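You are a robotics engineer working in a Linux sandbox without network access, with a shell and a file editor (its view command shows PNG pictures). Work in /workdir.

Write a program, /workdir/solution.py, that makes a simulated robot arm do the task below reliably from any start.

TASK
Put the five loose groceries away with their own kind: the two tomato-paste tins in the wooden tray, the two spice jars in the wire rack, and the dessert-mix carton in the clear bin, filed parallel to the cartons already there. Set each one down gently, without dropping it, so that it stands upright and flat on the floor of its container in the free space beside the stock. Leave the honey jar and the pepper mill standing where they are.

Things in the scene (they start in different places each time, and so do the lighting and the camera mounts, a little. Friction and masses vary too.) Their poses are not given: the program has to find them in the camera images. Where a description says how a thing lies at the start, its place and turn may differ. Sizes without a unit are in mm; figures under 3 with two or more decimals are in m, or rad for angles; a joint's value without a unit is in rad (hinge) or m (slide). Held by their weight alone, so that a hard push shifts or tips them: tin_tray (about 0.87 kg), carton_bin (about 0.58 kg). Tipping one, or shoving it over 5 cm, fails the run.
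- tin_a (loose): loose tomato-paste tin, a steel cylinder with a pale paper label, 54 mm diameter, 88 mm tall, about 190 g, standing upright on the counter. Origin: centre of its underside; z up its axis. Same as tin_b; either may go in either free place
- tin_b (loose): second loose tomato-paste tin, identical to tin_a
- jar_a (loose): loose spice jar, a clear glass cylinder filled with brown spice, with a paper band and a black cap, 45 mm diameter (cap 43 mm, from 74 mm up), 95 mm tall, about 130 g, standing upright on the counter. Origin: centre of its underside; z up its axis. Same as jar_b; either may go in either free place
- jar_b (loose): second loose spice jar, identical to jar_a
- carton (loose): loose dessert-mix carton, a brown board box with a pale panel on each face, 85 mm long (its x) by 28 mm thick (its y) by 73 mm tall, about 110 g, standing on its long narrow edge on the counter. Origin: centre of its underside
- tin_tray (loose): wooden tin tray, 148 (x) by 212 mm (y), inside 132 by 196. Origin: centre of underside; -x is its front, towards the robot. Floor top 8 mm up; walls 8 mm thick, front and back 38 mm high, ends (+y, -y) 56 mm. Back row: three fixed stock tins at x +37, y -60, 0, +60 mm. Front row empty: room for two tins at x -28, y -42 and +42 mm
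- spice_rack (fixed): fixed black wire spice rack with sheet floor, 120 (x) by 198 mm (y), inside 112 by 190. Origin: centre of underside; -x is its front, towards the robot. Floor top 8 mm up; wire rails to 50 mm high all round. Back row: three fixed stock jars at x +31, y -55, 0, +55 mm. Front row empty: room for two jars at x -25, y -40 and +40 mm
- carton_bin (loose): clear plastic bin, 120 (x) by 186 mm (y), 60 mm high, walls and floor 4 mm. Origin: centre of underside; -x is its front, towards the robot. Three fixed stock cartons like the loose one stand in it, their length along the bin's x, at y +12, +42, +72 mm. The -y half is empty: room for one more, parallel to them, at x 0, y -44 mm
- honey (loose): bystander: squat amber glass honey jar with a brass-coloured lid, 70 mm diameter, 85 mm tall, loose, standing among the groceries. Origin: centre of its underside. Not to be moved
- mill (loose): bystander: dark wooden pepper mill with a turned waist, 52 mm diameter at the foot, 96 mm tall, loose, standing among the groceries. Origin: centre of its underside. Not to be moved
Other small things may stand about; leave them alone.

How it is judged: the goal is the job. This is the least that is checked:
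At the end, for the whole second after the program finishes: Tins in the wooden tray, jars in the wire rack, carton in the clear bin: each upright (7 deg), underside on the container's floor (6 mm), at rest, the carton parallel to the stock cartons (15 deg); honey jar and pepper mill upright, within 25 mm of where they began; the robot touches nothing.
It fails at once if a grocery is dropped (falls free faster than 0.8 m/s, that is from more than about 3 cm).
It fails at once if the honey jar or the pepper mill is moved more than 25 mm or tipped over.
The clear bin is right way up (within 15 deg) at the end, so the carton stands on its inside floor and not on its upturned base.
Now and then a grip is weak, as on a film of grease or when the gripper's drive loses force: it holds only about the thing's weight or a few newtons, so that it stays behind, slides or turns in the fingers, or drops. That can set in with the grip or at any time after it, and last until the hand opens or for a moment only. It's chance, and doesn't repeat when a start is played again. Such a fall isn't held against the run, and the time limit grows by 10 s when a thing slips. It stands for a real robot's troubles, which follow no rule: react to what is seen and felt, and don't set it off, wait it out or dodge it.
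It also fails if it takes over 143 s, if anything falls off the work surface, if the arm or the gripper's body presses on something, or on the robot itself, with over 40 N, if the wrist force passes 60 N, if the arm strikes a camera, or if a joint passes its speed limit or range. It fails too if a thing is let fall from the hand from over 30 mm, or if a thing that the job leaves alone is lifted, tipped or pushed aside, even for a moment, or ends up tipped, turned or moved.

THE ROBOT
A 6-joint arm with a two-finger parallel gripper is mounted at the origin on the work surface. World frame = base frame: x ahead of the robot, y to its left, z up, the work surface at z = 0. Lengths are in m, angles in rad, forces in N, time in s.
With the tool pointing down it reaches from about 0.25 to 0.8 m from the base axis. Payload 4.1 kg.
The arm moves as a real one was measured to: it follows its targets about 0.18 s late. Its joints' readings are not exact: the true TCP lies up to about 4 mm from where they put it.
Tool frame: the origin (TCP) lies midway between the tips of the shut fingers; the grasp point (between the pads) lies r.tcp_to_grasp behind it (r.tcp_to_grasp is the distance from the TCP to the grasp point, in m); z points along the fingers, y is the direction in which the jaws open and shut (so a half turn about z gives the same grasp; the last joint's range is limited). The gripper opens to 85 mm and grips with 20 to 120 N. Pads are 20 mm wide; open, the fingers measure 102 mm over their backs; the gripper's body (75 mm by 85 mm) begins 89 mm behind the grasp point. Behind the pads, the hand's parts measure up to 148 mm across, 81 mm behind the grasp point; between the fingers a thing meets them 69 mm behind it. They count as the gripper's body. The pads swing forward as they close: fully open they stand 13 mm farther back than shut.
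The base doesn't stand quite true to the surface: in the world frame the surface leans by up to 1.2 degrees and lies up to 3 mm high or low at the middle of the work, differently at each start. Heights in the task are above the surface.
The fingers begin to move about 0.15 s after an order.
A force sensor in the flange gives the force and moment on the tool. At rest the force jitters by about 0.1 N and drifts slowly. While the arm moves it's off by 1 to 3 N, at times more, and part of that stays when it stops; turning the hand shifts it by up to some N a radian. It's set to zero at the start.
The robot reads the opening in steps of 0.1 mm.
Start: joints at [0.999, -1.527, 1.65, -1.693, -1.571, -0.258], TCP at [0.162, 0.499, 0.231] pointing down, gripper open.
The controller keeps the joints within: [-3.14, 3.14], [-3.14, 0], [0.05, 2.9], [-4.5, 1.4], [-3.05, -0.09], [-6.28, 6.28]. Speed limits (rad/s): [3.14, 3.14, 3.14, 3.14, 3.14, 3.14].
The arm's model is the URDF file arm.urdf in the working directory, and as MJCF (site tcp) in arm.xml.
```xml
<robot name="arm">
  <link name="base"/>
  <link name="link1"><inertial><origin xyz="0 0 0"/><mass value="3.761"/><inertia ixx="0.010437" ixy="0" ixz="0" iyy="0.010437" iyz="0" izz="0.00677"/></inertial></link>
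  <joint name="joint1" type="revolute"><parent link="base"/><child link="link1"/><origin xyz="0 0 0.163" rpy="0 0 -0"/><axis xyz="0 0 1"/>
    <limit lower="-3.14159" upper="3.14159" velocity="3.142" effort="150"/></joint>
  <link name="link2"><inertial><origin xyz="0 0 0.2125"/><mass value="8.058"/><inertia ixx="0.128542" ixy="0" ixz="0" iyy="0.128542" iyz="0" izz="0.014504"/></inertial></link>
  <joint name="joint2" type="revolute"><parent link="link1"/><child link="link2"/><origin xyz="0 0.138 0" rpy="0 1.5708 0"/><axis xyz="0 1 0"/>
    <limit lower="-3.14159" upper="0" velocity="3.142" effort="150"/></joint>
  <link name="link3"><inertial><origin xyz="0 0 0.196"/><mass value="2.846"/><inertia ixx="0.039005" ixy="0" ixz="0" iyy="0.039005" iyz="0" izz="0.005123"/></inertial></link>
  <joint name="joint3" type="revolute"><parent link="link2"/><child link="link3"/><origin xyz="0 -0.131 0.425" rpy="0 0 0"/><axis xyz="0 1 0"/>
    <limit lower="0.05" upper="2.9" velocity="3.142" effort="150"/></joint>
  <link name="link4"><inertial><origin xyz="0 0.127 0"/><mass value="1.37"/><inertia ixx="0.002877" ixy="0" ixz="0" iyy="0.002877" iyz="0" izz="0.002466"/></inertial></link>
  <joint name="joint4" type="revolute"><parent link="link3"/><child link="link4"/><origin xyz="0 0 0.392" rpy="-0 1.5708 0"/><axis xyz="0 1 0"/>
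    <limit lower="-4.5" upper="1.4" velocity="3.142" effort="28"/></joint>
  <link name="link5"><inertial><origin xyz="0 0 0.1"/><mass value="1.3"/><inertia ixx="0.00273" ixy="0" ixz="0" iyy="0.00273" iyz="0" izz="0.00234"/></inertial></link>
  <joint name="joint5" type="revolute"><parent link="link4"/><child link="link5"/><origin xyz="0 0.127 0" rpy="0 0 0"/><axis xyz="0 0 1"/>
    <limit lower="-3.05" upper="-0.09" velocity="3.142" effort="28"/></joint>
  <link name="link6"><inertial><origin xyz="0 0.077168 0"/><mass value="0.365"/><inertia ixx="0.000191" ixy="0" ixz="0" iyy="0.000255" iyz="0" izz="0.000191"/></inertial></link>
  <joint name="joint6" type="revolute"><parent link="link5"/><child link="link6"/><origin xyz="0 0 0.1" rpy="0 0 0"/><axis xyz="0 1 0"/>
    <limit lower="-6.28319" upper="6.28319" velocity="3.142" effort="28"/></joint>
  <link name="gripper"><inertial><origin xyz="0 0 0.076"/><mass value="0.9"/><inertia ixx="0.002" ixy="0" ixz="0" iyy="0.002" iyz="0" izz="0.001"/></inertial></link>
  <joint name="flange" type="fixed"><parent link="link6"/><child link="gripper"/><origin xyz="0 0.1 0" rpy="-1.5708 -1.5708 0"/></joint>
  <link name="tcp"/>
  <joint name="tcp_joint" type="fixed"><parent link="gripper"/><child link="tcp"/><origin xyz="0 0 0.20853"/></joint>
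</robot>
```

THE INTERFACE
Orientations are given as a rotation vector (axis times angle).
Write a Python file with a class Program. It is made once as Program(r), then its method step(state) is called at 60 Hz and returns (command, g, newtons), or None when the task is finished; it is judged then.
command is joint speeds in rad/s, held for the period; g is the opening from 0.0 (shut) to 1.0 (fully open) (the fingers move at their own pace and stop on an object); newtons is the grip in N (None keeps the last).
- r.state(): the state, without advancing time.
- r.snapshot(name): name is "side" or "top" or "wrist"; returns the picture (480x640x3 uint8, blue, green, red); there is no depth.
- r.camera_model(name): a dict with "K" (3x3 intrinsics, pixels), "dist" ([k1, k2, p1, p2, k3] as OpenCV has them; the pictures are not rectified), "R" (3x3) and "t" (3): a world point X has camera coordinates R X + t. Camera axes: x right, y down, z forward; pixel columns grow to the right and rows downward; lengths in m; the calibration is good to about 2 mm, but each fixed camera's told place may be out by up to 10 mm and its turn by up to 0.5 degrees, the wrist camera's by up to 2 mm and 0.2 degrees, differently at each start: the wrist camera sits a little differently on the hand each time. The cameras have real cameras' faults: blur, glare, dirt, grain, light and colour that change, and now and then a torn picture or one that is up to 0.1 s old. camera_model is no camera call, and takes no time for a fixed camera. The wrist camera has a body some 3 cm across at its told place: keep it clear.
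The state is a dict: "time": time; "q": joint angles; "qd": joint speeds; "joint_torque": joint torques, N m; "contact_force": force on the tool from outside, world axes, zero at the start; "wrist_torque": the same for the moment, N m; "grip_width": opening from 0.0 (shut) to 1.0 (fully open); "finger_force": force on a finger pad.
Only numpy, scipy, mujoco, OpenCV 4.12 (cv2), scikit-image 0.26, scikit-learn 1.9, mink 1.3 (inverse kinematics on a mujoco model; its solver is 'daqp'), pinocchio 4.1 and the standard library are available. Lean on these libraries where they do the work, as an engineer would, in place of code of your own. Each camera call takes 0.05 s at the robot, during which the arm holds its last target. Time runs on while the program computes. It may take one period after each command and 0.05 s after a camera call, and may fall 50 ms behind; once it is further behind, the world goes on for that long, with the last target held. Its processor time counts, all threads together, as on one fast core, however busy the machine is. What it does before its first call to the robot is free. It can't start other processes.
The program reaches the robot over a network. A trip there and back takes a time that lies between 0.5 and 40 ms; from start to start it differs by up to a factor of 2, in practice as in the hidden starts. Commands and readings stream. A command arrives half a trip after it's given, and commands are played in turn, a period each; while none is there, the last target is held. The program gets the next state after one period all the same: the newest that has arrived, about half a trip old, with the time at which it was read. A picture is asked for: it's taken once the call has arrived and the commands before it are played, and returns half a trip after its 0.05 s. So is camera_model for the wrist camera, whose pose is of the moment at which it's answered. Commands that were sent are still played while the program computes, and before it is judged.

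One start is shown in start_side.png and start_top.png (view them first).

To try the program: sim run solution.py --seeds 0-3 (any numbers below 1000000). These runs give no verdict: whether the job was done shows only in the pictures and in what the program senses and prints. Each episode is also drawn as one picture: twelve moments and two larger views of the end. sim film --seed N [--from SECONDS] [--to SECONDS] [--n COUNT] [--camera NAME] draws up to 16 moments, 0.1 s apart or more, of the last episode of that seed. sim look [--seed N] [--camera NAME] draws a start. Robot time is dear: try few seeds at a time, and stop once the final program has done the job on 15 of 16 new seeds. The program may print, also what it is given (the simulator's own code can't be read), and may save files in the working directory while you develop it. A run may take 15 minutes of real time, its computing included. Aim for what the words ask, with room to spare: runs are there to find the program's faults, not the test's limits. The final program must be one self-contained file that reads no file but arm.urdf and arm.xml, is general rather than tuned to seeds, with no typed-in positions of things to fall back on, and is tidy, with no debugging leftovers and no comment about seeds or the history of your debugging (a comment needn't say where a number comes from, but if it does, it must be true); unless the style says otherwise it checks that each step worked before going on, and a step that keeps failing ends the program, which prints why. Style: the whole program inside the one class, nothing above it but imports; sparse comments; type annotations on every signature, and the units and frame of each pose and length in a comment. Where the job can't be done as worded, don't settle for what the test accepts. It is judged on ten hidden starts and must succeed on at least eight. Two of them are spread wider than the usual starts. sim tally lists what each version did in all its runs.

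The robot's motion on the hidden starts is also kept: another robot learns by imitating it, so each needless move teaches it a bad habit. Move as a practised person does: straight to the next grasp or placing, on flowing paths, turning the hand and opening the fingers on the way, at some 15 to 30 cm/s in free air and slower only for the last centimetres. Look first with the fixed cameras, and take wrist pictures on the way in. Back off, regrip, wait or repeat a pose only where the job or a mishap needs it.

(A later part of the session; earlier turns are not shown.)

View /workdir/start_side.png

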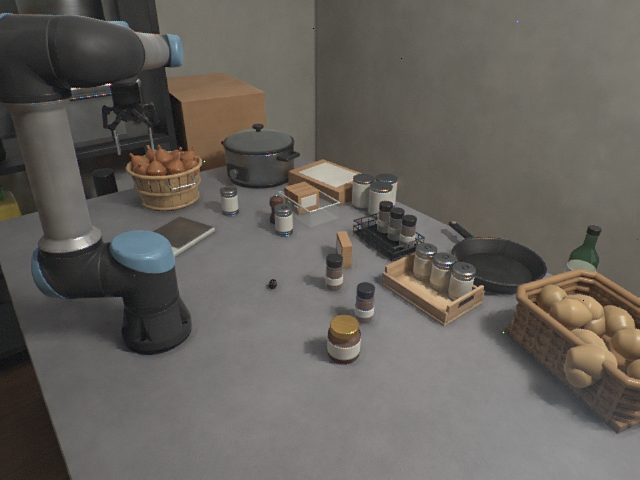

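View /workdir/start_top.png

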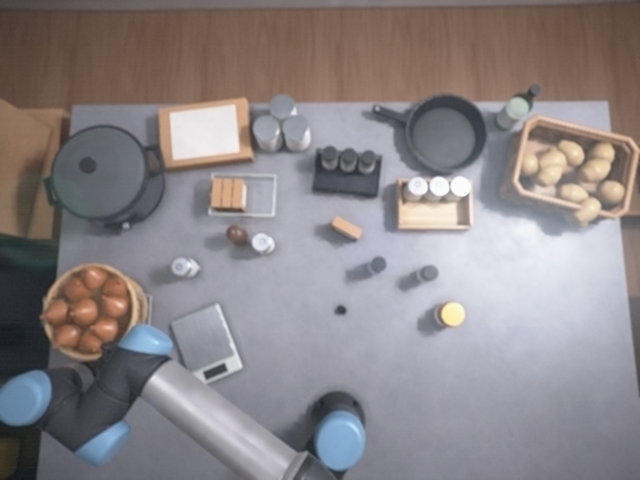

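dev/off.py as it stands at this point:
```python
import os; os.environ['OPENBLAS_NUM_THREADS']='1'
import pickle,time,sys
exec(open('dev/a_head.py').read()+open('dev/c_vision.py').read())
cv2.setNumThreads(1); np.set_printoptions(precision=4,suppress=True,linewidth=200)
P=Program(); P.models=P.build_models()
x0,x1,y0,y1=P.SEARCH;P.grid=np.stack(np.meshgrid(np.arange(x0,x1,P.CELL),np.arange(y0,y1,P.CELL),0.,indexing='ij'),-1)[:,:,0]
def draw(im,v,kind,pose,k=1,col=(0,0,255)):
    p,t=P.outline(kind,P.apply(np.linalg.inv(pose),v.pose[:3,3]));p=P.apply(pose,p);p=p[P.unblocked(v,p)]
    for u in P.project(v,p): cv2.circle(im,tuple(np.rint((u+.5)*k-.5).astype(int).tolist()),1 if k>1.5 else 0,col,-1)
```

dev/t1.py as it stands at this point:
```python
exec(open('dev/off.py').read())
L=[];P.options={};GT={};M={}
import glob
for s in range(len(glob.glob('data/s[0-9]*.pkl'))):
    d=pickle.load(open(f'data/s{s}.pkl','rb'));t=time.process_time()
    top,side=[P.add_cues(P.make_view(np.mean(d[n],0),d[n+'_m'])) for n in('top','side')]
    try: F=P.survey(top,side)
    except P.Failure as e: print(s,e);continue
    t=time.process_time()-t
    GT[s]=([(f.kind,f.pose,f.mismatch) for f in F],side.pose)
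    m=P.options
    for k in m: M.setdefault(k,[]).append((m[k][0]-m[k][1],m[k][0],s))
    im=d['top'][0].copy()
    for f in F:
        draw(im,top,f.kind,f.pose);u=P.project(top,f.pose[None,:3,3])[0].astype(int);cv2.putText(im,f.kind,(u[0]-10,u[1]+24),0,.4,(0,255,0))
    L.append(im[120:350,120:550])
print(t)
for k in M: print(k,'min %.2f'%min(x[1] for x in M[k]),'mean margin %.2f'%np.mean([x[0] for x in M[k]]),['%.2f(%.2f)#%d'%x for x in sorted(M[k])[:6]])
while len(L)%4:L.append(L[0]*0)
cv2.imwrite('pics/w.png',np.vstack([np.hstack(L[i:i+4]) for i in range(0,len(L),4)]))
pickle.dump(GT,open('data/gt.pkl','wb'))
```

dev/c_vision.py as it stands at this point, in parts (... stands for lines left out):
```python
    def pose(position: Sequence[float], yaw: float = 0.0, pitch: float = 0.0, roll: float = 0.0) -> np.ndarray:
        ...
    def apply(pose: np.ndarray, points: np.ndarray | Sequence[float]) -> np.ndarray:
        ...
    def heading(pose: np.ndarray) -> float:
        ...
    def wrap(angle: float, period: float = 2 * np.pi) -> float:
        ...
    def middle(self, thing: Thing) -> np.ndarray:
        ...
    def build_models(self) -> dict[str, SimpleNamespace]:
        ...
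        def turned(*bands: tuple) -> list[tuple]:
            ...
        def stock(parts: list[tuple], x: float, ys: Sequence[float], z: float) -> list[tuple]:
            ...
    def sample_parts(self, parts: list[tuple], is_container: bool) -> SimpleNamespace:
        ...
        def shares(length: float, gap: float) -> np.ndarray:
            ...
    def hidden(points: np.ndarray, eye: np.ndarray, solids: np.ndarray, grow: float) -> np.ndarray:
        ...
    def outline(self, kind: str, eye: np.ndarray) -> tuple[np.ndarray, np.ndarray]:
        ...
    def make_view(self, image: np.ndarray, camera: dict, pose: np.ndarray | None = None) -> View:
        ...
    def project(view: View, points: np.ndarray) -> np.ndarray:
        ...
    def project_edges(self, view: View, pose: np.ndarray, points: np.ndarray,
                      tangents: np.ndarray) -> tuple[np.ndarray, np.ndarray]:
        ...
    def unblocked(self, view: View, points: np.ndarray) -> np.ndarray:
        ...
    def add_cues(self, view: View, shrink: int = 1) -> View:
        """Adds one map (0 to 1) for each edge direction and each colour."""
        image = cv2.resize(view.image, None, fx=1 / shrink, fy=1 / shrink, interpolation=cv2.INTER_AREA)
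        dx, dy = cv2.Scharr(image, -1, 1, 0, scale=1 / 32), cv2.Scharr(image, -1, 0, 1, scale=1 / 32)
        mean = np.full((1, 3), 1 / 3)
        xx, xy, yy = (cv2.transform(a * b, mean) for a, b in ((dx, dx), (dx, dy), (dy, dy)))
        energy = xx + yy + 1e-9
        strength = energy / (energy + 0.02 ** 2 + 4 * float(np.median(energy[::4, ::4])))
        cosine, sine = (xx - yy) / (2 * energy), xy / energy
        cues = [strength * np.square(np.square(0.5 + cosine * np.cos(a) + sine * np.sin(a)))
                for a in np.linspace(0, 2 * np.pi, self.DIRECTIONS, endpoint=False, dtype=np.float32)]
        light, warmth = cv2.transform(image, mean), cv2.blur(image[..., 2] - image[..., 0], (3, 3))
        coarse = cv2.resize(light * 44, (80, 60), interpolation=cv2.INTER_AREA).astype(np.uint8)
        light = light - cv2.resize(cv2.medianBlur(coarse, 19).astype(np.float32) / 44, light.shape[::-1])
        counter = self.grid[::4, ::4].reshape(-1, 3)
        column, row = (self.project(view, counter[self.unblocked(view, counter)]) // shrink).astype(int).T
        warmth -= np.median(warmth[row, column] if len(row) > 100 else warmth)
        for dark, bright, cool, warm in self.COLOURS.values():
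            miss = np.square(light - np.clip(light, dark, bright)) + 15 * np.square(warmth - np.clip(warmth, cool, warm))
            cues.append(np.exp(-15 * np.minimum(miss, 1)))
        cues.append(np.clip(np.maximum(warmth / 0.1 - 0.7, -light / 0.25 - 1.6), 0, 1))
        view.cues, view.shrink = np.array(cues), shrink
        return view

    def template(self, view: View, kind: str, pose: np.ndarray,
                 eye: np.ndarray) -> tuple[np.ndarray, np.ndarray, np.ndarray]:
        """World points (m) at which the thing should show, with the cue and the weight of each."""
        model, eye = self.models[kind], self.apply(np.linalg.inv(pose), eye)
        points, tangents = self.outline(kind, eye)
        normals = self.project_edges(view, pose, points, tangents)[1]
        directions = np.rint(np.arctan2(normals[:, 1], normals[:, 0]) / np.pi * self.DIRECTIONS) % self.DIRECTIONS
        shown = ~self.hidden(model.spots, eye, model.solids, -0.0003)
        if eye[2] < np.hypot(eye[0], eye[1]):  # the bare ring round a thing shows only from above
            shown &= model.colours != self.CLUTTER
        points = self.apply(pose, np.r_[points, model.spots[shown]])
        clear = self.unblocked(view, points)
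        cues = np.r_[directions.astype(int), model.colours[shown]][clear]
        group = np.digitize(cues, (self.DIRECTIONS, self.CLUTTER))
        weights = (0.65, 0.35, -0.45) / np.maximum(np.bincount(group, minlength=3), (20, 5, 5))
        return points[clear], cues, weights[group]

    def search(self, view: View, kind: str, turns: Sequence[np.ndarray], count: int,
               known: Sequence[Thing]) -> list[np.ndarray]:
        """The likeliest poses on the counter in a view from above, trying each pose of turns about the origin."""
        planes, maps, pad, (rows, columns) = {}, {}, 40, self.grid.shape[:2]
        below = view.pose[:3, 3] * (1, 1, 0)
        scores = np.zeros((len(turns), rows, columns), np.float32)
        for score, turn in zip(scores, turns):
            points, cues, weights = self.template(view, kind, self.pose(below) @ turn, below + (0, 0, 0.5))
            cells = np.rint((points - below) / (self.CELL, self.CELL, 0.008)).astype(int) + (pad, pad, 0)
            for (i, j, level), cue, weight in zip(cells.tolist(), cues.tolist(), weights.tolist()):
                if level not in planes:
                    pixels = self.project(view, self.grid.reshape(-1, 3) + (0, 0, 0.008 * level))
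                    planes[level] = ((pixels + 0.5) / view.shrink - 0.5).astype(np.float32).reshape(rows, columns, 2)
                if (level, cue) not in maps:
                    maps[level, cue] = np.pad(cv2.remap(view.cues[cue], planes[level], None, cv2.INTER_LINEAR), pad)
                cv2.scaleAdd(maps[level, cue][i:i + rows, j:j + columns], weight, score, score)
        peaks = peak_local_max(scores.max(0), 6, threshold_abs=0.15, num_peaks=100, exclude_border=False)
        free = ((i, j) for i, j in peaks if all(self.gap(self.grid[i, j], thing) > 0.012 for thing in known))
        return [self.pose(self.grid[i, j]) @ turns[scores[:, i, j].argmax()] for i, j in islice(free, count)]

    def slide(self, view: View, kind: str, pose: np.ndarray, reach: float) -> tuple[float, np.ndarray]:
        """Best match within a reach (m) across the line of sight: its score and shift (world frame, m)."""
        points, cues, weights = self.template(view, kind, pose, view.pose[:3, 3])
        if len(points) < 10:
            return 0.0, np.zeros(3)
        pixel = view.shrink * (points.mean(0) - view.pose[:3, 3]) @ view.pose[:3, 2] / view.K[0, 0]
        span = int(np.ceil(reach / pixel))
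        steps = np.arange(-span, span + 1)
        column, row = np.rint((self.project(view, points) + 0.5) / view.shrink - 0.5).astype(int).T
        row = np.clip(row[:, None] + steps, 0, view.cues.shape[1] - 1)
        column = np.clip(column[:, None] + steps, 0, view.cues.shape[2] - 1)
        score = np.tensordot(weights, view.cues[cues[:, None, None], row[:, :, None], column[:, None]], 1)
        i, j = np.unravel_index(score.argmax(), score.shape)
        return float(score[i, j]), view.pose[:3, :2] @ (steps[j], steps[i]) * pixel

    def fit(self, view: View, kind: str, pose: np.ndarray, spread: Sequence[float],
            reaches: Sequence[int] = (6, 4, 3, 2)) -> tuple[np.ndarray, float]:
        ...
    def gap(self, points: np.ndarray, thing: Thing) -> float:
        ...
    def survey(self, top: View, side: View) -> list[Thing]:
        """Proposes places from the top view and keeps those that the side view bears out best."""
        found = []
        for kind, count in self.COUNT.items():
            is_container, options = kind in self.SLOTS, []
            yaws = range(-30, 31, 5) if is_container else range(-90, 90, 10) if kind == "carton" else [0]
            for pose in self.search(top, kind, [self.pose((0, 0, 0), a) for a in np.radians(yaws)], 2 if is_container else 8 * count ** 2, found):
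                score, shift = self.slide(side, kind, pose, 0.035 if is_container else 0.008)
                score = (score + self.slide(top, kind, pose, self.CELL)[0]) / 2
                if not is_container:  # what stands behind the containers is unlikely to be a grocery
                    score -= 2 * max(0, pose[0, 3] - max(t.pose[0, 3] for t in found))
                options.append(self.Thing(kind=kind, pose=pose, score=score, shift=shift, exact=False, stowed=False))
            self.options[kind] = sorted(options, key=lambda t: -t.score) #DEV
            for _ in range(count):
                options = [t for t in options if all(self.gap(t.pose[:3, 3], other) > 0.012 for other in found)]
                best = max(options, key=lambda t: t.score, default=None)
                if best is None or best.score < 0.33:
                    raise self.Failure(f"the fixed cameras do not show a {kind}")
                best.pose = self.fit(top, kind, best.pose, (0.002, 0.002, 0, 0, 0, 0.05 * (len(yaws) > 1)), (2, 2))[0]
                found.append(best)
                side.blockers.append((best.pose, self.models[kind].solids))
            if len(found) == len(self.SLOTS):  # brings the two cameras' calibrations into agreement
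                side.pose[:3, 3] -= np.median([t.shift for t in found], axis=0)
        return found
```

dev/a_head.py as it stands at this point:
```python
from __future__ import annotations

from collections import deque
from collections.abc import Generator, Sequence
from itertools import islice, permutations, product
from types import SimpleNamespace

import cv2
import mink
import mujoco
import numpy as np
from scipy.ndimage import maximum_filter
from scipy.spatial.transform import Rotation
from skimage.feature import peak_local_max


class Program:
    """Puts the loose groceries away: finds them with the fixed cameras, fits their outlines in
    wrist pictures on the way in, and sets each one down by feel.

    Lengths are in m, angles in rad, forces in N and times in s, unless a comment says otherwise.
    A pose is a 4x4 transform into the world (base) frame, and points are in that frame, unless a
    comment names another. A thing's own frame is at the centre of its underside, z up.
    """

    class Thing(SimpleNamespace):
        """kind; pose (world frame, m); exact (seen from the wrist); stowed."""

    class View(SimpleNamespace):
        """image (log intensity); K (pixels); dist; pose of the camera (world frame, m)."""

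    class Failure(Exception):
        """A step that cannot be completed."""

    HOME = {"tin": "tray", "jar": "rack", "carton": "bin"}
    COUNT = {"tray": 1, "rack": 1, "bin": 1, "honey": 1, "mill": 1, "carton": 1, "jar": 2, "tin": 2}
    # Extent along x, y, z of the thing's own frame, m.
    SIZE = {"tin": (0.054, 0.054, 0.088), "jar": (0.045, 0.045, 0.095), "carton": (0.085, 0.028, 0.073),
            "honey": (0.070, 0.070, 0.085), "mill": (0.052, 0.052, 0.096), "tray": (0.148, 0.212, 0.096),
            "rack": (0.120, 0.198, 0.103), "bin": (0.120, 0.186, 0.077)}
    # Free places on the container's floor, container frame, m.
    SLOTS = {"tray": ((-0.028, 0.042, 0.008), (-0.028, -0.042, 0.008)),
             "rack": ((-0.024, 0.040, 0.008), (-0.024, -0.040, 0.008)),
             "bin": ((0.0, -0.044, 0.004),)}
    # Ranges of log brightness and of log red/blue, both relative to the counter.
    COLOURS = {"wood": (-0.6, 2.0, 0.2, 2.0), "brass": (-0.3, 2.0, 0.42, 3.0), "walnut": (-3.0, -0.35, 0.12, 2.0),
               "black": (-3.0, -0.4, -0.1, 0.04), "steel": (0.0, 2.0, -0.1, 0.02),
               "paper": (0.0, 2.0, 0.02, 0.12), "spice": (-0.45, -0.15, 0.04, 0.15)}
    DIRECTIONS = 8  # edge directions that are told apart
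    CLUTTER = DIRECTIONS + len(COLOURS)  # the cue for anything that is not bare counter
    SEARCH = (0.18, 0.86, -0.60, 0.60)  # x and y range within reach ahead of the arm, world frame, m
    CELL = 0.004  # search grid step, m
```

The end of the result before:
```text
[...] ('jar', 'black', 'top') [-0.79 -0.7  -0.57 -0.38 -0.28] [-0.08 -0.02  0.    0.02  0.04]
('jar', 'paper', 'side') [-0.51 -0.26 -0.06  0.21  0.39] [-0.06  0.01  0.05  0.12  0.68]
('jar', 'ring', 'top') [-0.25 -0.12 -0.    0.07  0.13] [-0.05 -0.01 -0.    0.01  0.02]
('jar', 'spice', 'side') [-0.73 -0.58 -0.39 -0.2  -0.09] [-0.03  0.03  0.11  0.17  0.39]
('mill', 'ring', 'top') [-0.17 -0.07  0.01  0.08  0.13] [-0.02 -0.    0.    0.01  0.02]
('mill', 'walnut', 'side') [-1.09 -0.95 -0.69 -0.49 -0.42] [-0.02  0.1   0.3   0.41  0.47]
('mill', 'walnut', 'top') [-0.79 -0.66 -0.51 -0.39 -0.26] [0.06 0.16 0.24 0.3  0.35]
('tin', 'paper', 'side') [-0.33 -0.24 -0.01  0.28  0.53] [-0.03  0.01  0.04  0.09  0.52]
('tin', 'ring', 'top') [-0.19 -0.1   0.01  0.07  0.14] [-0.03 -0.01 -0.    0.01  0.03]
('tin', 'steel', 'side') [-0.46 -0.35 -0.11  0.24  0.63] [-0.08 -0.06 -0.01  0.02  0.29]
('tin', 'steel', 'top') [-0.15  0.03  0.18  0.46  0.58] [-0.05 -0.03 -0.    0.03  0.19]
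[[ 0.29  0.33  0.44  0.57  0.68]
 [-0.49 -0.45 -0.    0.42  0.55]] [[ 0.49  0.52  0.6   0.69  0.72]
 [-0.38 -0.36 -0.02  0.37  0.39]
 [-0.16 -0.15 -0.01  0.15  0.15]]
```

```bash
cd /workdir; cat > dev/opt.py <<'E'
import os; os.environ['OPENBLAS_NUM_THREADS']='1'
import pickle,numpy as np,sys,glob
from multiprocessing import Pool
off=open('dev/off.py').read();V=open('dev/c_vision.py').read();H=open('dev/a_head.py').read()
N=len(glob.glob('data/s[0-9]*.pkl'));cache={}
def one(a):
    subs,s=a;key=str(subs)
    if key not in cache:
        src=H+V
        for x,y in subs:
            assert x in src,x
            src=src.replace(x,y)
        g={'SRC':src};exec(off.replace("open('dev/a_head.py').read()+open('dev/c_vision.py').read()","SRC"),g);cache.clear();cache[key]=g['P']
    P=cache[key];P.options={};d=pickle.load(open(f'data/s{s}.pkl','rb'))
    top,side=[P.add_cues(P.make_view(np.mean(d[n],0),d[n+'_m'])) for n in('top','side')]
    try: F=P.survey(top,side)
    except P.Failure: return [],P.options
    return [(f.kind,f.pose) for f in F],P.options
def run(name,subs,pool):
    R=pool.map(one,[(subs,s) for s in range(N)])
    T=pickle.load(open('data/truth.pkl','rb')) if os.path.exists('data/truth.pkl') else {}
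    bad=[(s,k) for s in T for k,p,_ in T[s][0] if not any(k==k2 and np.linalg.norm(p[:2,3]-p2[:2,3])<.015 for k2,p2 in R[s][0])]
    out=''
    for k in('bin','mill','carton','jar','tin'):
        m=sorted(r[1][k][0]-r[1][k][1] if k in r[1] else 0 for r in R);out+=' %s %.2f %.2f %.2f |'%(k,m[0],np.mean(m[:5]),np.mean(m))
    print('%-10s'%name,out,bad[:8],flush=True)
E
python3 - <<'E'
s=open('/workdir/dev/c_vision.py').read()
s=s.replace("strength = energy / (energy + 0.02 ** 2 + 4 * float(np.median(energy[::4, ::4])))","floor = 0.015 ** 2 + 3 * float(np.median(energy[::4, ::4]))\n        strength = energy / (0.6 * energy + 0.6 * cv2.GaussianBlur(energy, (0, 0), 2.0) + floor)")
s=s.replace("view.cues[:, row, column] *= 0.5","view.cues[:, row, column] *= 0.8")
open('/workdir/dev/c_vision.py','w').write(s)
E
cat > dev/o1.py <<'E'
import sys;sys.path.insert(0,'dev')
from opt import *
with Pool(4) as p:
    for n,s in dict(base=[],nomute=[("*= 0.8","*= 1.0")],loc=[("0.6 * energy + 0.6 *","0.25 * energy + 1.1 *")],noloc=[("0.6 * energy + 0.6 *","1 * energy + 0 *")],
      floor=[("0.015 ** 2 + 3","0.008 ** 2 + 2")],floorhi=[("0.015 ** 2 + 3","0.03 ** 2 + 3")],col=[("(0.7, 0.3, -0.3)","(0.8, 0.2, -0.25)")],tol=[("else 7))","else 5))")],
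      base3=[("(1.2 * np","(1.35 * np"),(")) - 0.2)",")) - 0.35)")],
      hp=[("        dx, dy = cv2.Scharr(image, -1, 1, 0, scale=1 / 32), cv2.Scharr(image,","        im2=1.5*(image-cv2.GaussianBlur(image,(0,0),2.5))\n        dx, dy = cv2.Scharr(im2, -1, 1, 0, scale=1 / 32), cv2.Scharr(im2,")],
      spice=[("(-0.45, -0.15, 0.04, 0.15)","(-0.6, -0.25, 0.08, 0.2)"),("(0.0, 2.0, -0.1, 0.02)","(0.1, 2.0, -0.1, 0.02)")],
      geo=[("score = (above + maximum_filter(beside, len(shifts) if is_container else 7)) / 2","score = np.sqrt(np.maximum(above,0) * np.maximum(0.1,maximum_filter(beside, len(shifts) if is_container else 7)))")],
      ).items(): run(n,s,p)
E
python3 dev/t1.py; cp data/gt.pkl data/truth.pkl; python3 dev/o1.py
```

View /workdir/pics/w.png

```text
2.298096063999992
tray min 0.45 mean margin 0.35 ['0.19(0.49)#20', '0.19(0.49)#27', '0.21(0.46)#6', '0.22(0.51)#1', '0.23(0.49)#31', '0.24(0.51)#21']
rack min 0.45 mean margin 0.44 ['0.16(0.50)#3', '0.21(0.53)#21', '0.22(0.45)#23', '0.23(0.53)#19', '0.25(0.53)#29', '0.35(0.64)#20']
bin min 0.41 mean margin 0.20 ['0.09(0.41)#9', '0.11(0.48)#8', '0.14(0.51)#4', '0.14(0.49)#20', '0.14(0.49)#14', '0.15(0.48)#21']
honey min 0.53 mean margin 0.34 ['0.28(0.55)#8', '0.29(0.53)#9', '0.29(0.57)#31', '0.29(0.57)#7', '0.29(0.53)#3', '0.30(0.54)#13']
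mill min 0.48 mean margin 0.27 ['0.10(0.52)#29', '0.15(0.50)#0', '0.17(0.48)#9', '0.18(0.56)#27', '0.21(0.53)#11', '0.21(0.57)#19']
carton min 0.45 mean margin 0.22 ['0.01(0.50)#30', '0.07(0.51)#31', '0.09(0.45)#7', '0.10(0.46)#21', '0.13(0.57)#18', '0.14(0.57)#3']
jar min 0.44 mean margin 0.13 ['0.02(0.56)#2', '0.03(0.47)#28', '0.04(0.51)#27', '0.04(0.49)#10', '0.04(0.49)#15', '0.04(0.44)#21']
tin min 0.39 mean margin 0.16 ['0.02(0.39)#17', '0.09(0.50)#5', '0.09(0.50)#10', '0.10(0.52)#2', '0.10(0.52)#26', '0.11(0.53)#7']
base        bin 0.09 0.12 0.20 | mill 0.10 0.16 0.27 | carton 0.01 0.08 0.22 | jar 0.02 0.03 0.13 | tin 0.02 0.08 0.16 | []
nomute      bin 0.09 0.12 0.20 | mill 0.10 0.15 0.27 | carton 0.00 0.08 0.23 | jar 0.02 0.04 0.14 | tin 0.01 0.07 0.16 | [(20, 'jar')]
loc         bin 0.10 0.13 0.20 | mill 0.09 0.17 0.29 | carton 0.00 0.08 0.25 | jar 0.01 0.02 0.13 | tin 0.03 0.10 0.18 | []
noloc       bin 0.10 0.13 0.21 | mill 0.08 0.13 0.24 | carton 0.01 0.07 0.21 | jar 0.02 0.03 0.14 | tin 0.02 0.07 0.15 | [(6, 'carton'), (17, 'tin'), (19, 'rack')]
floor       bin 0.11 0.14 0.20 | mill 0.09 0.16 0.27 | carton 0.01 0.10 0.24 | jar 0.01 0.02 0.13 | tin 0.02 0.08 0.16 | []
floorhi     bin 0.08 0.11 0.18 | mill 0.12 0.17 0.28 | carton 0.01 0.06 0.20 | jar 0.01 0.04 0.14 | tin 0.01 0.07 0.15 | [(17, 'tin')]
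col         bin 0.12 0.15 0.21 | mill 0.02 0.11 0.21 | carton 0.00 0.08 0.23 | jar 0.00 0.01 0.10 | tin 0.00 0.06 0.18 | [(6, 'carton'), (26, 'jar'), (26, 'tin')]
tol         bin 0.09 0.12 0.20 | mill 0.10 0.15 0.27 | carton 0.02 0.09 0.22 | jar 0.02 0.03 0.13 | tin 0.02 0.07 0.16 | []
base3       bin 0.10 0.13 0.21 | mill 0.09 0.15 0.27 | carton 0.01 0.08 0.23 | jar 0.01 0.03 0.13 | tin 0.01 0.08 0.16 | [(20, 'jar')]
hp          bin 0.11 0.14 0.20 | mill 0.11 0.14 0.23 | carton 0.00 0.04 0.17 | jar 0.05 0.08 0.16 | tin 0.07 0.08 0.16 | [(1, 'jar'), (12, 'carton'), (14, 'carton'), (15, 'carton'), (20, 'jar'), (28, 'jar'), (30, 'carton')]
spice       bin 0.09 0.12 0.20 | mill 0.10 0.16 0.27 | carton 0.01 0.08 0.22 | jar 0.03 0.04 0.14 | tin 0.00 0.06 0.16 | [(17, 'tin')]
geo         bin 0.09 0.12 0.20 | mill 0.11 0.15 0.27 | carton 0.01 0.08 0.23 | jar 0.03 0.05 0.15 | tin 0.01 0.08 0.16 | [(20, 'jar'), (28, 'jar')]
```

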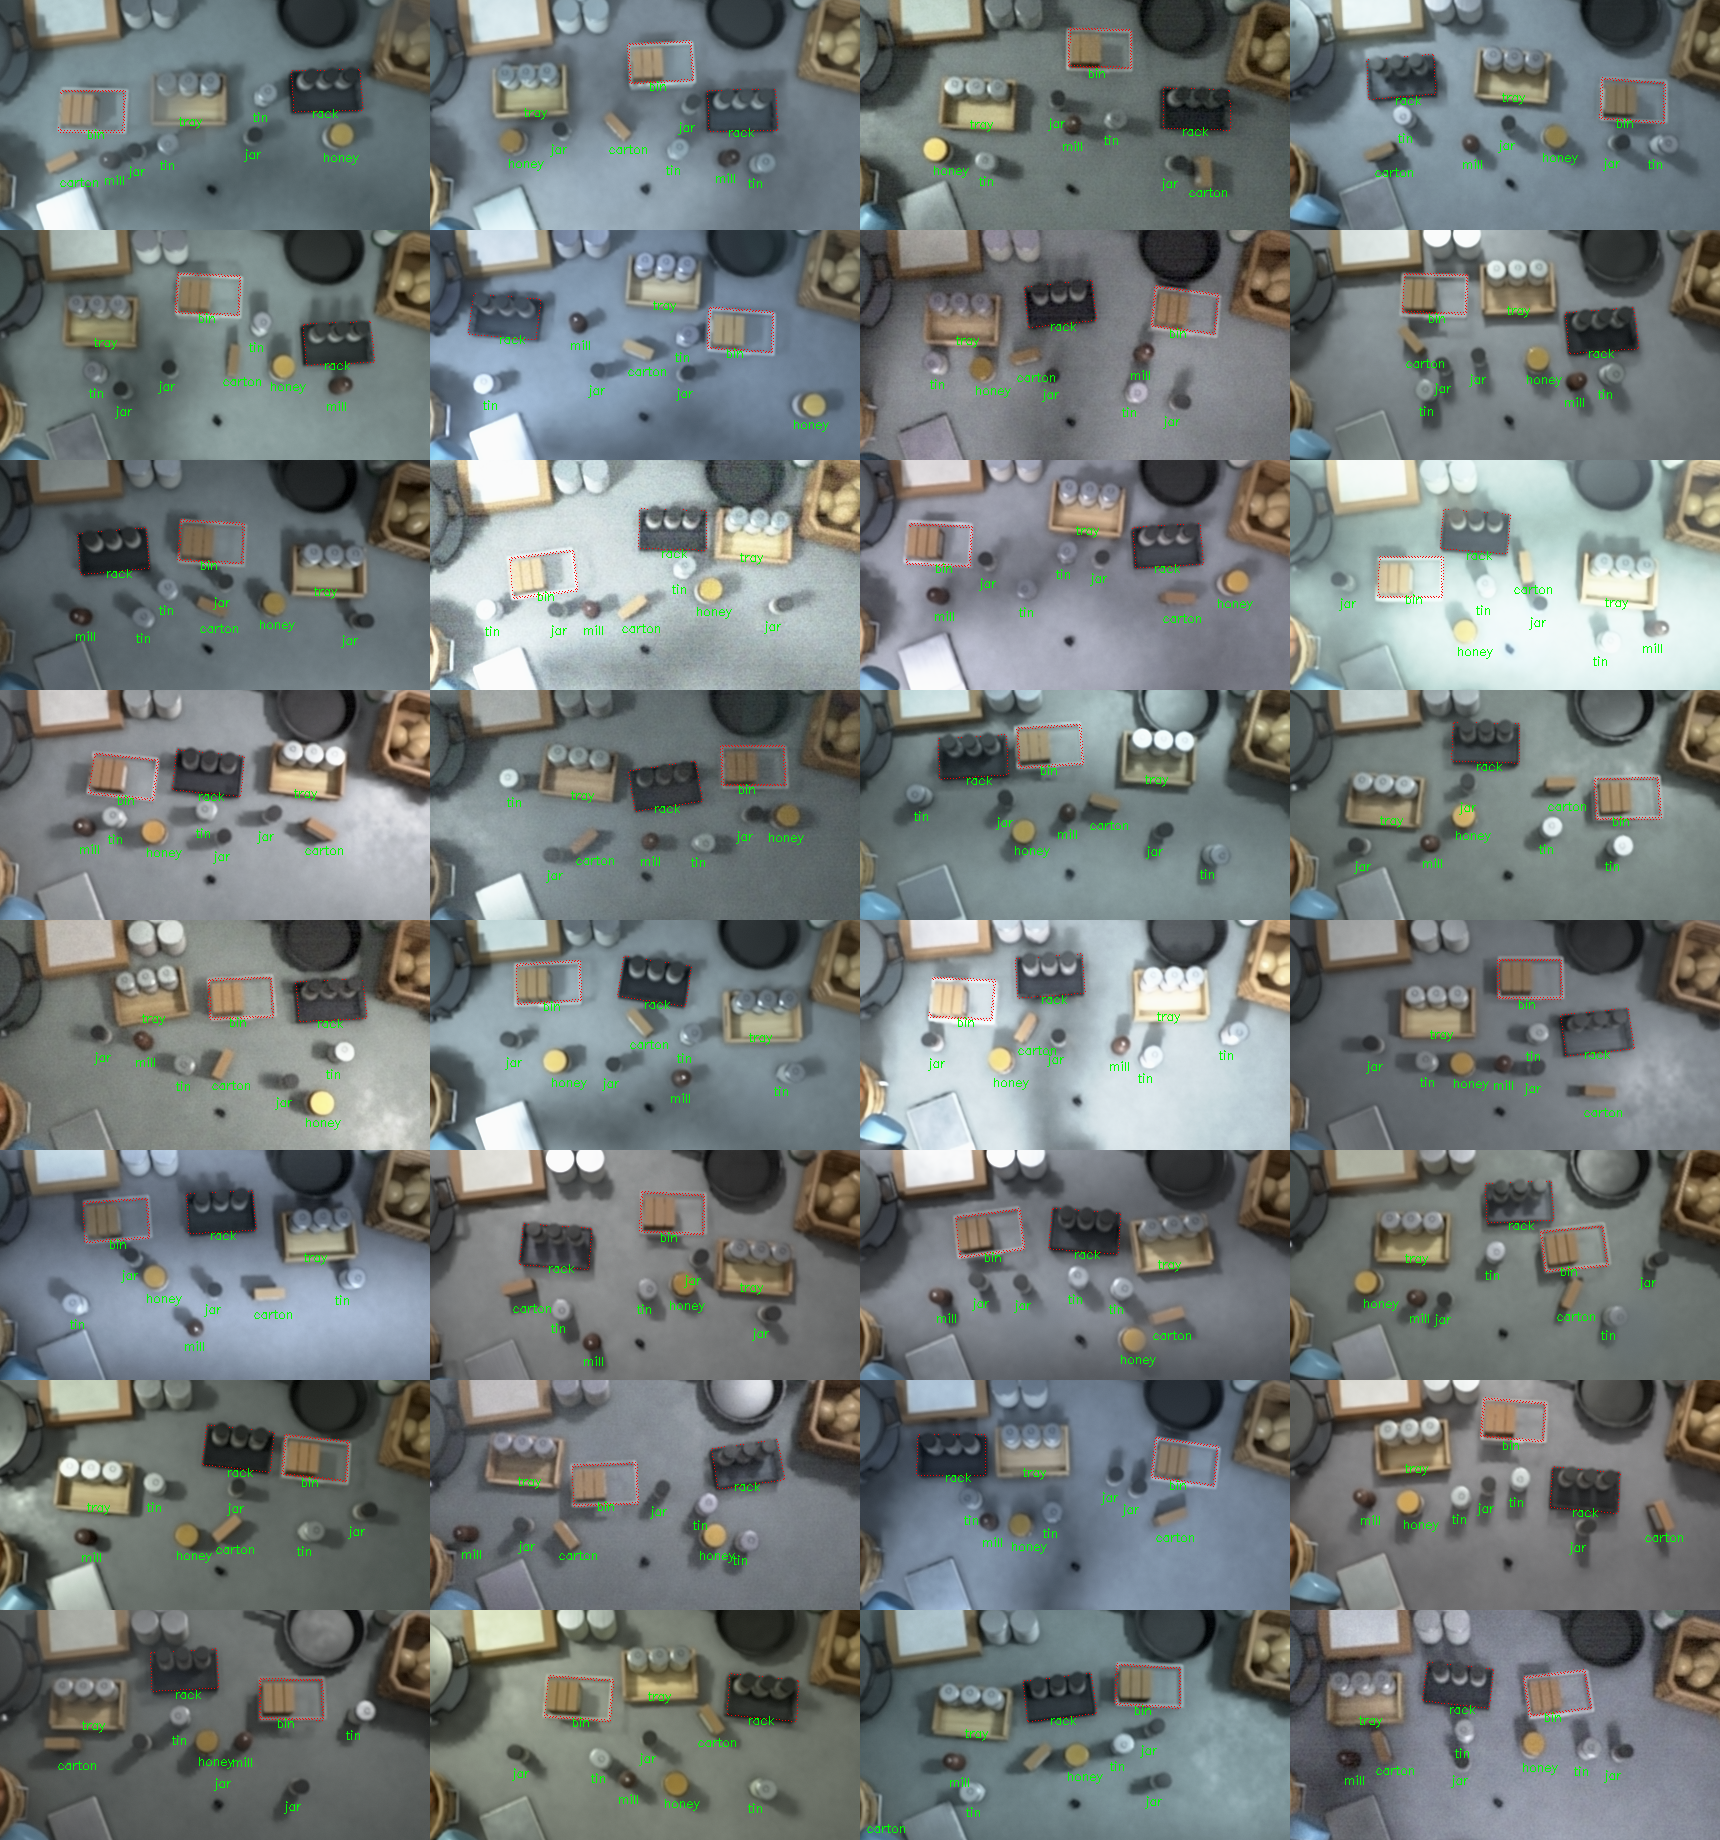

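```bash
cd /workdir; cat > dev/o2.py <<'E'
import sys;sys.path.insert(0,'dev')
from opt import *
T=pickle.load(open('data/truth.pkl','rb'))
geo=[("score = (above + maximum_filter(beside, len(shifts) if is_container else 7)) / 2","score = np.sqrt(np.maximum(above,0) * np.maximum(0.1,maximum_filter(beside, len(shifts) if is_container else 7)))"),("(0.7, 0.3, -0.3)","(0.7, 0.3, -0.6)")]
for s in (20,28,30):
    F,_=one((geo,s));print(s,[(k,p[:2,3].round(3)) for k,p in F[5:8]],[(k,p[:2,3].round(3)) for k,p,_ in T[s][0][5:8]]);T[s]=([(k,p,0) for k,p in F],T[s][1])
pickle.dump(T,open('data/truth.pkl','wb'))
base=[("0.6 * energy + 0.6 *","0.4 * energy + 0.9 *"),("(-0.45, -0.15, 0.04, 0.15)","(-0.6, -0.25, 0.07, 0.2)"),("(-0.6, 2.0, 0.2, 2.0)","(-0.5, 2.0, 0.27, 2.0)"),("(-3.0, -0.35, 0.12, 2.0)","(-3.0, -0.4, 0.17, 2.0)")]
def mult(a,b): return [("return (weights.astype(np.float32) @ values).reshape(shifts.shape[:2])",f"g=np.digitize(cues,(8,self.CLUTTER));e,c,r=[(weights*(g==i)/w)@values for i,w in enumerate((.7,.3,-.3))];return ((e+.1)*({a}+{1-a}*c)*(1-{b}*r)).reshape(shifts.shape[:2])")]
with Pool(4) as p:
    for n,s in dict(base=[],ring=[("(0.7, 0.3, -0.3)","(0.7, 0.3, -0.6)")],col=[("(0.7, 0.3, -0.3)","(0.6, 0.4, -0.5)")],m1=mult(.4,.8),m2=mult(.2,1),m1geo=mult(.4,.8)+geo[:1],geo=geo,
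     tinfirst=[('"jar": 2, "tin": 2','"tin": 2, "jar": 2')]+geo).items(): run(n,base+s,p)
E
python3 dev/o2.py
```

```text
20 [('carton', array([ 0.42 , -0.185])), ('jar', array([ 0.436, -0.036])), ('jar', array([0.534, 0.212]))] [('carton', array([ 0.42 , -0.185])), ('jar', array([ 0.436, -0.036])), ('jar', array([0.536, 0.213]))]
28 [('carton', array([0.464, 0.455])), ('jar', array([ 0.352, -0.229])), ('jar', array([0.468, 0.222]))] [('carton', array([0.464, 0.454])), ('jar', array([ 0.352, -0.229])), ('jar', array([ 0.418, -0.021]))]
30 [('carton', array([0.427, 0.088])), ('jar', array([ 0.351, -0.249])), ('jar', array([ 0.5  , -0.242]))] [('carton', array([0.292, 0.554])), ('jar', array([ 0.351, -0.249])), ('jar', array([ 0.5  , -0.242]))]
base        bin 0.07 0.11 0.18 | mill 0.08 0.15 0.29 | carton 0.03 0.08 0.22 | jar 0.01 0.03 0.15 | tin 0.01 0.09 0.17 | [(28, 'jar'), (30, 'carton')]
ring        bin 0.15 0.16 0.23 | mill 0.05 0.15 0.29 | carton 0.01 0.10 0.26 | jar 0.00 0.03 0.14 | tin 0.07 0.09 0.16 | [(17, 'tin'), (24, 'tray'), (28, 'jar')]
col         bin 0.07 0.11 0.17 | mill 0.11 0.19 0.35 | carton 0.02 0.06 0.21 | jar 0.01 0.05 0.17 | tin 0.04 0.06 0.12 | [(5, 'tin'), (17, 'tin'), (30, 'carton')]
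m1          bin 0.10 0.14 0.22 | mill 0.12 0.17 0.32 | carton 0.00 0.09 0.26 | jar 0.01 0.02 0.15 | tin 0.03 0.12 0.23 | [(15, 'jar'), (28, 'jar'), (30, 'carton')]
m2          bin 0.09 0.13 0.22 | mill 0.15 0.21 0.38 | carton 0.01 0.08 0.26 | jar 0.02 0.04 0.17 | tin 0.02 0.10 0.21 | [(5, 'tin'), (15, 'jar'), (28, 'jar'), (30, 'carton')]
m1geo       bin 0.10 0.14 0.22 | mill 0.11 0.15 0.31 | carton 0.00 0.09 0.27 | jar 0.02 0.05 0.17 | tin 0.03 0.12 0.23 | [(20, 'jar'), (30, 'carton')]
geo         bin 0.15 0.16 0.24 | mill 0.07 0.14 0.29 | carton 0.01 0.10 0.27 | jar 0.02 0.07 0.16 | tin 0.08 0.09 0.16 | [(17, 'tin'), (24, 'tray')]
tinfirst    bin 0.15 0.16 0.24 | mill 0.07 0.14 0.29 | carton 0.01 0.10 0.27 | jar 0.07 0.10 0.18 | tin 0.03 0.07 0.15 | [(17, 'tin'), (24, 'tray')]
```

```bash
cd /workdir; python3 - <<'E'
s=open('dev/c_vision.py').read();h=open('dev/a_head.py').read()
s=s.replace("0.6 * energy + 0.6 *","0.4 * energy + 0.9 *")
for a,b in [("(-0.45, -0.15, 0.04, 0.15)","(-0.6, -0.25, 0.07, 0.2)"),("(-0.6, 2.0, 0.2, 2.0)","(-0.5, 2.0, 0.27, 2.0)"),("(-3.0, -0.35, 0.12, 2.0)","(-3.0, -0.4, 0.17, 2.0)")]: h=h.replace(a,b)
s=s.replace("return (weights.astype(np.float32) @ values).reshape(shifts.shape[:2])","""edges, colour, clutter = ((groups == np.arange(3)[:, None]) * weights).astype(np.float32) @ values
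        return (np.maximum(edges + 0.1, 0) * (0.4 + 0.6 * colour) * (1 - 0.9 * clutter)).reshape(shifts.shape[:2])""")
s=s.replace("points, cues, weights = self.template","points, cues, groups, weights = self.template")
s=s.replace('''        group = np.digitize(cues, (self.DIRECTIONS, self.CLUTTER))
        weights = (0.7, 0.3, -0.3) / np.maximum(np.bincount(group, minlength=3), (20, 5, 5))
        return points[clear], cues, weights[group]''','''        groups = np.digitize(cues, (self.DIRECTIONS, self.CLUTTER))
        return points[clear], cues, groups, 1 / np.maximum(np.bincount(groups, minlength=3), (20, 5, 5))[groups]''')
s=s.replace("with the cue and the weight of each.","each with its cue, its group\n        (edge, colour or clutter) and its weight in that group.").replace("eye: np.ndarray) -> tuple[np.ndarray, np.ndarray, np.ndarray]:","eye: np.ndarray) -> tuple[np.ndarray, np.ndarray, np.ndarray, np.ndarray]:")
s=s.replace("            cells = np.rint((points - below)","            weights *= np.array([0.7, 0.3, -0.4])[groups]\n            cells = np.rint((points - below)")
s=s.replace("score = (above + maximum_filter(beside, len(shifts) if is_container else 7)) / 2","score = np.sqrt(above * np.maximum(maximum_filter(beside, len(shifts) if is_container else 7), 0.12))")
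s=s.replace("            for _ in range(count):","                options[-1].ab=(above.flat[score.argmax()],beside.max()) #DEV\n            self.allopt[kind]=sorted(options,key=lambda t:-t.score) #DEV\n            for _ in range(count):").replace("        found = []\n","        found = []\n        self.allopt={};self.options={} #DEV\n")
open('dev/c_vision.py','w').write(s);open('dev/a_head.py','w').write(h)
E
cat > dev/t3.py <<'E'
exec(open('/workdir/dev/off.py').read())
L=[]
for a in sys.argv[1:]:
  s,k=a.split(':')
  d=pickle.load(open(f'data/s{s}.pkl','rb'));vs=[P.add_cues(P.make_view(np.mean(d[n],0),d[n+'_m'])) for n in('top','side')]
  try:P.survey(*vs)
  except P.Failure as e: print(e)
  R=[]
  for n,v in zip(('top','side'),vs):
    v.blockers=[];im=cv2.resize(d[n][0],None,fx=2,fy=2,interpolation=cv2.INTER_CUBIC)
    for o,c in zip(P.allopt[k][:P.COUNT[k]+1],((0,0,255),(0,255,0),(255,0,0))): draw(im,v,k,o.pose,2,c)
    R.append(im[260:760,200:1120])
  print(a,[(o.pose[:2,3].round(3),round(o.score,2),np.round(o.ab,2)) for o in P.allopt[k][:4]])
  L.append(np.hstack(R))
cv2.imwrite('pics/x.png',np.vstack(L))
E
python3 dev/t3.py 30:carton 20:jar 15:jar 17:tin
```

View /workdir/pics/x.png

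```text
30:carton [(array([0.427, 0.088]), np.float32(0.38), array([0.4 , 0.37], dtype=float32)), (array([0.292, 0.554]), np.float32(0.38), array([0.38, 0.37], dtype=float32)), (array([0.721, 0.393]), np.float64(0.07), array([0.19, 0.3 ], dtype=float32)), (array([0.731, 0.295]), np.float64(0.04), array([0.19, 0.22], dtype=float32))]
20:jar [(array([ 0.436, -0.036]), np.float32(0.6), array([0.58, 0.62], dtype=float32)), (array([0.537, 0.214]), np.float32(0.4), array([0.68, 0.33], dtype=float32)), (array([0.476, 0.014]), np.float32(0.28), array([0.27, 0.28], dtype=float32)), (array([0.36 , 0.061]), np.float32(0.27), array([0.61, 0.12], dtype=float32))]
15:jar [(array([0.379, 0.421]), np.float32(0.48), array([0.52, 0.46], dtype=float32)), (array([0.566, 0.114]), np.float32(0.37), array([0.4 , 0.33], dtype=float32)), (array([ 0.398, -0.078]), np.float32(0.31), array([0.62, 0.15], dtype=float32)), (array([0.356, 0.255]), np.float32(0.25), array([0.51, 0.12], dtype=float32))]
17:tin [(array([ 0.495, -0.113]), np.float32(0.42), array([0.43, 0.41], dtype=float32)), (array([ 0.401, -0.397]), np.float32(0.28), array([0.33, 0.24], dtype=float32)), (array([ 0.438, -0.128]), np.float32(0.25), array([0.26, 0.25], dtype=float32)), (array([ 0.568, -0.145]), np.float32(0.24), array([0.33, 0.19], dtype=float32))]
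```

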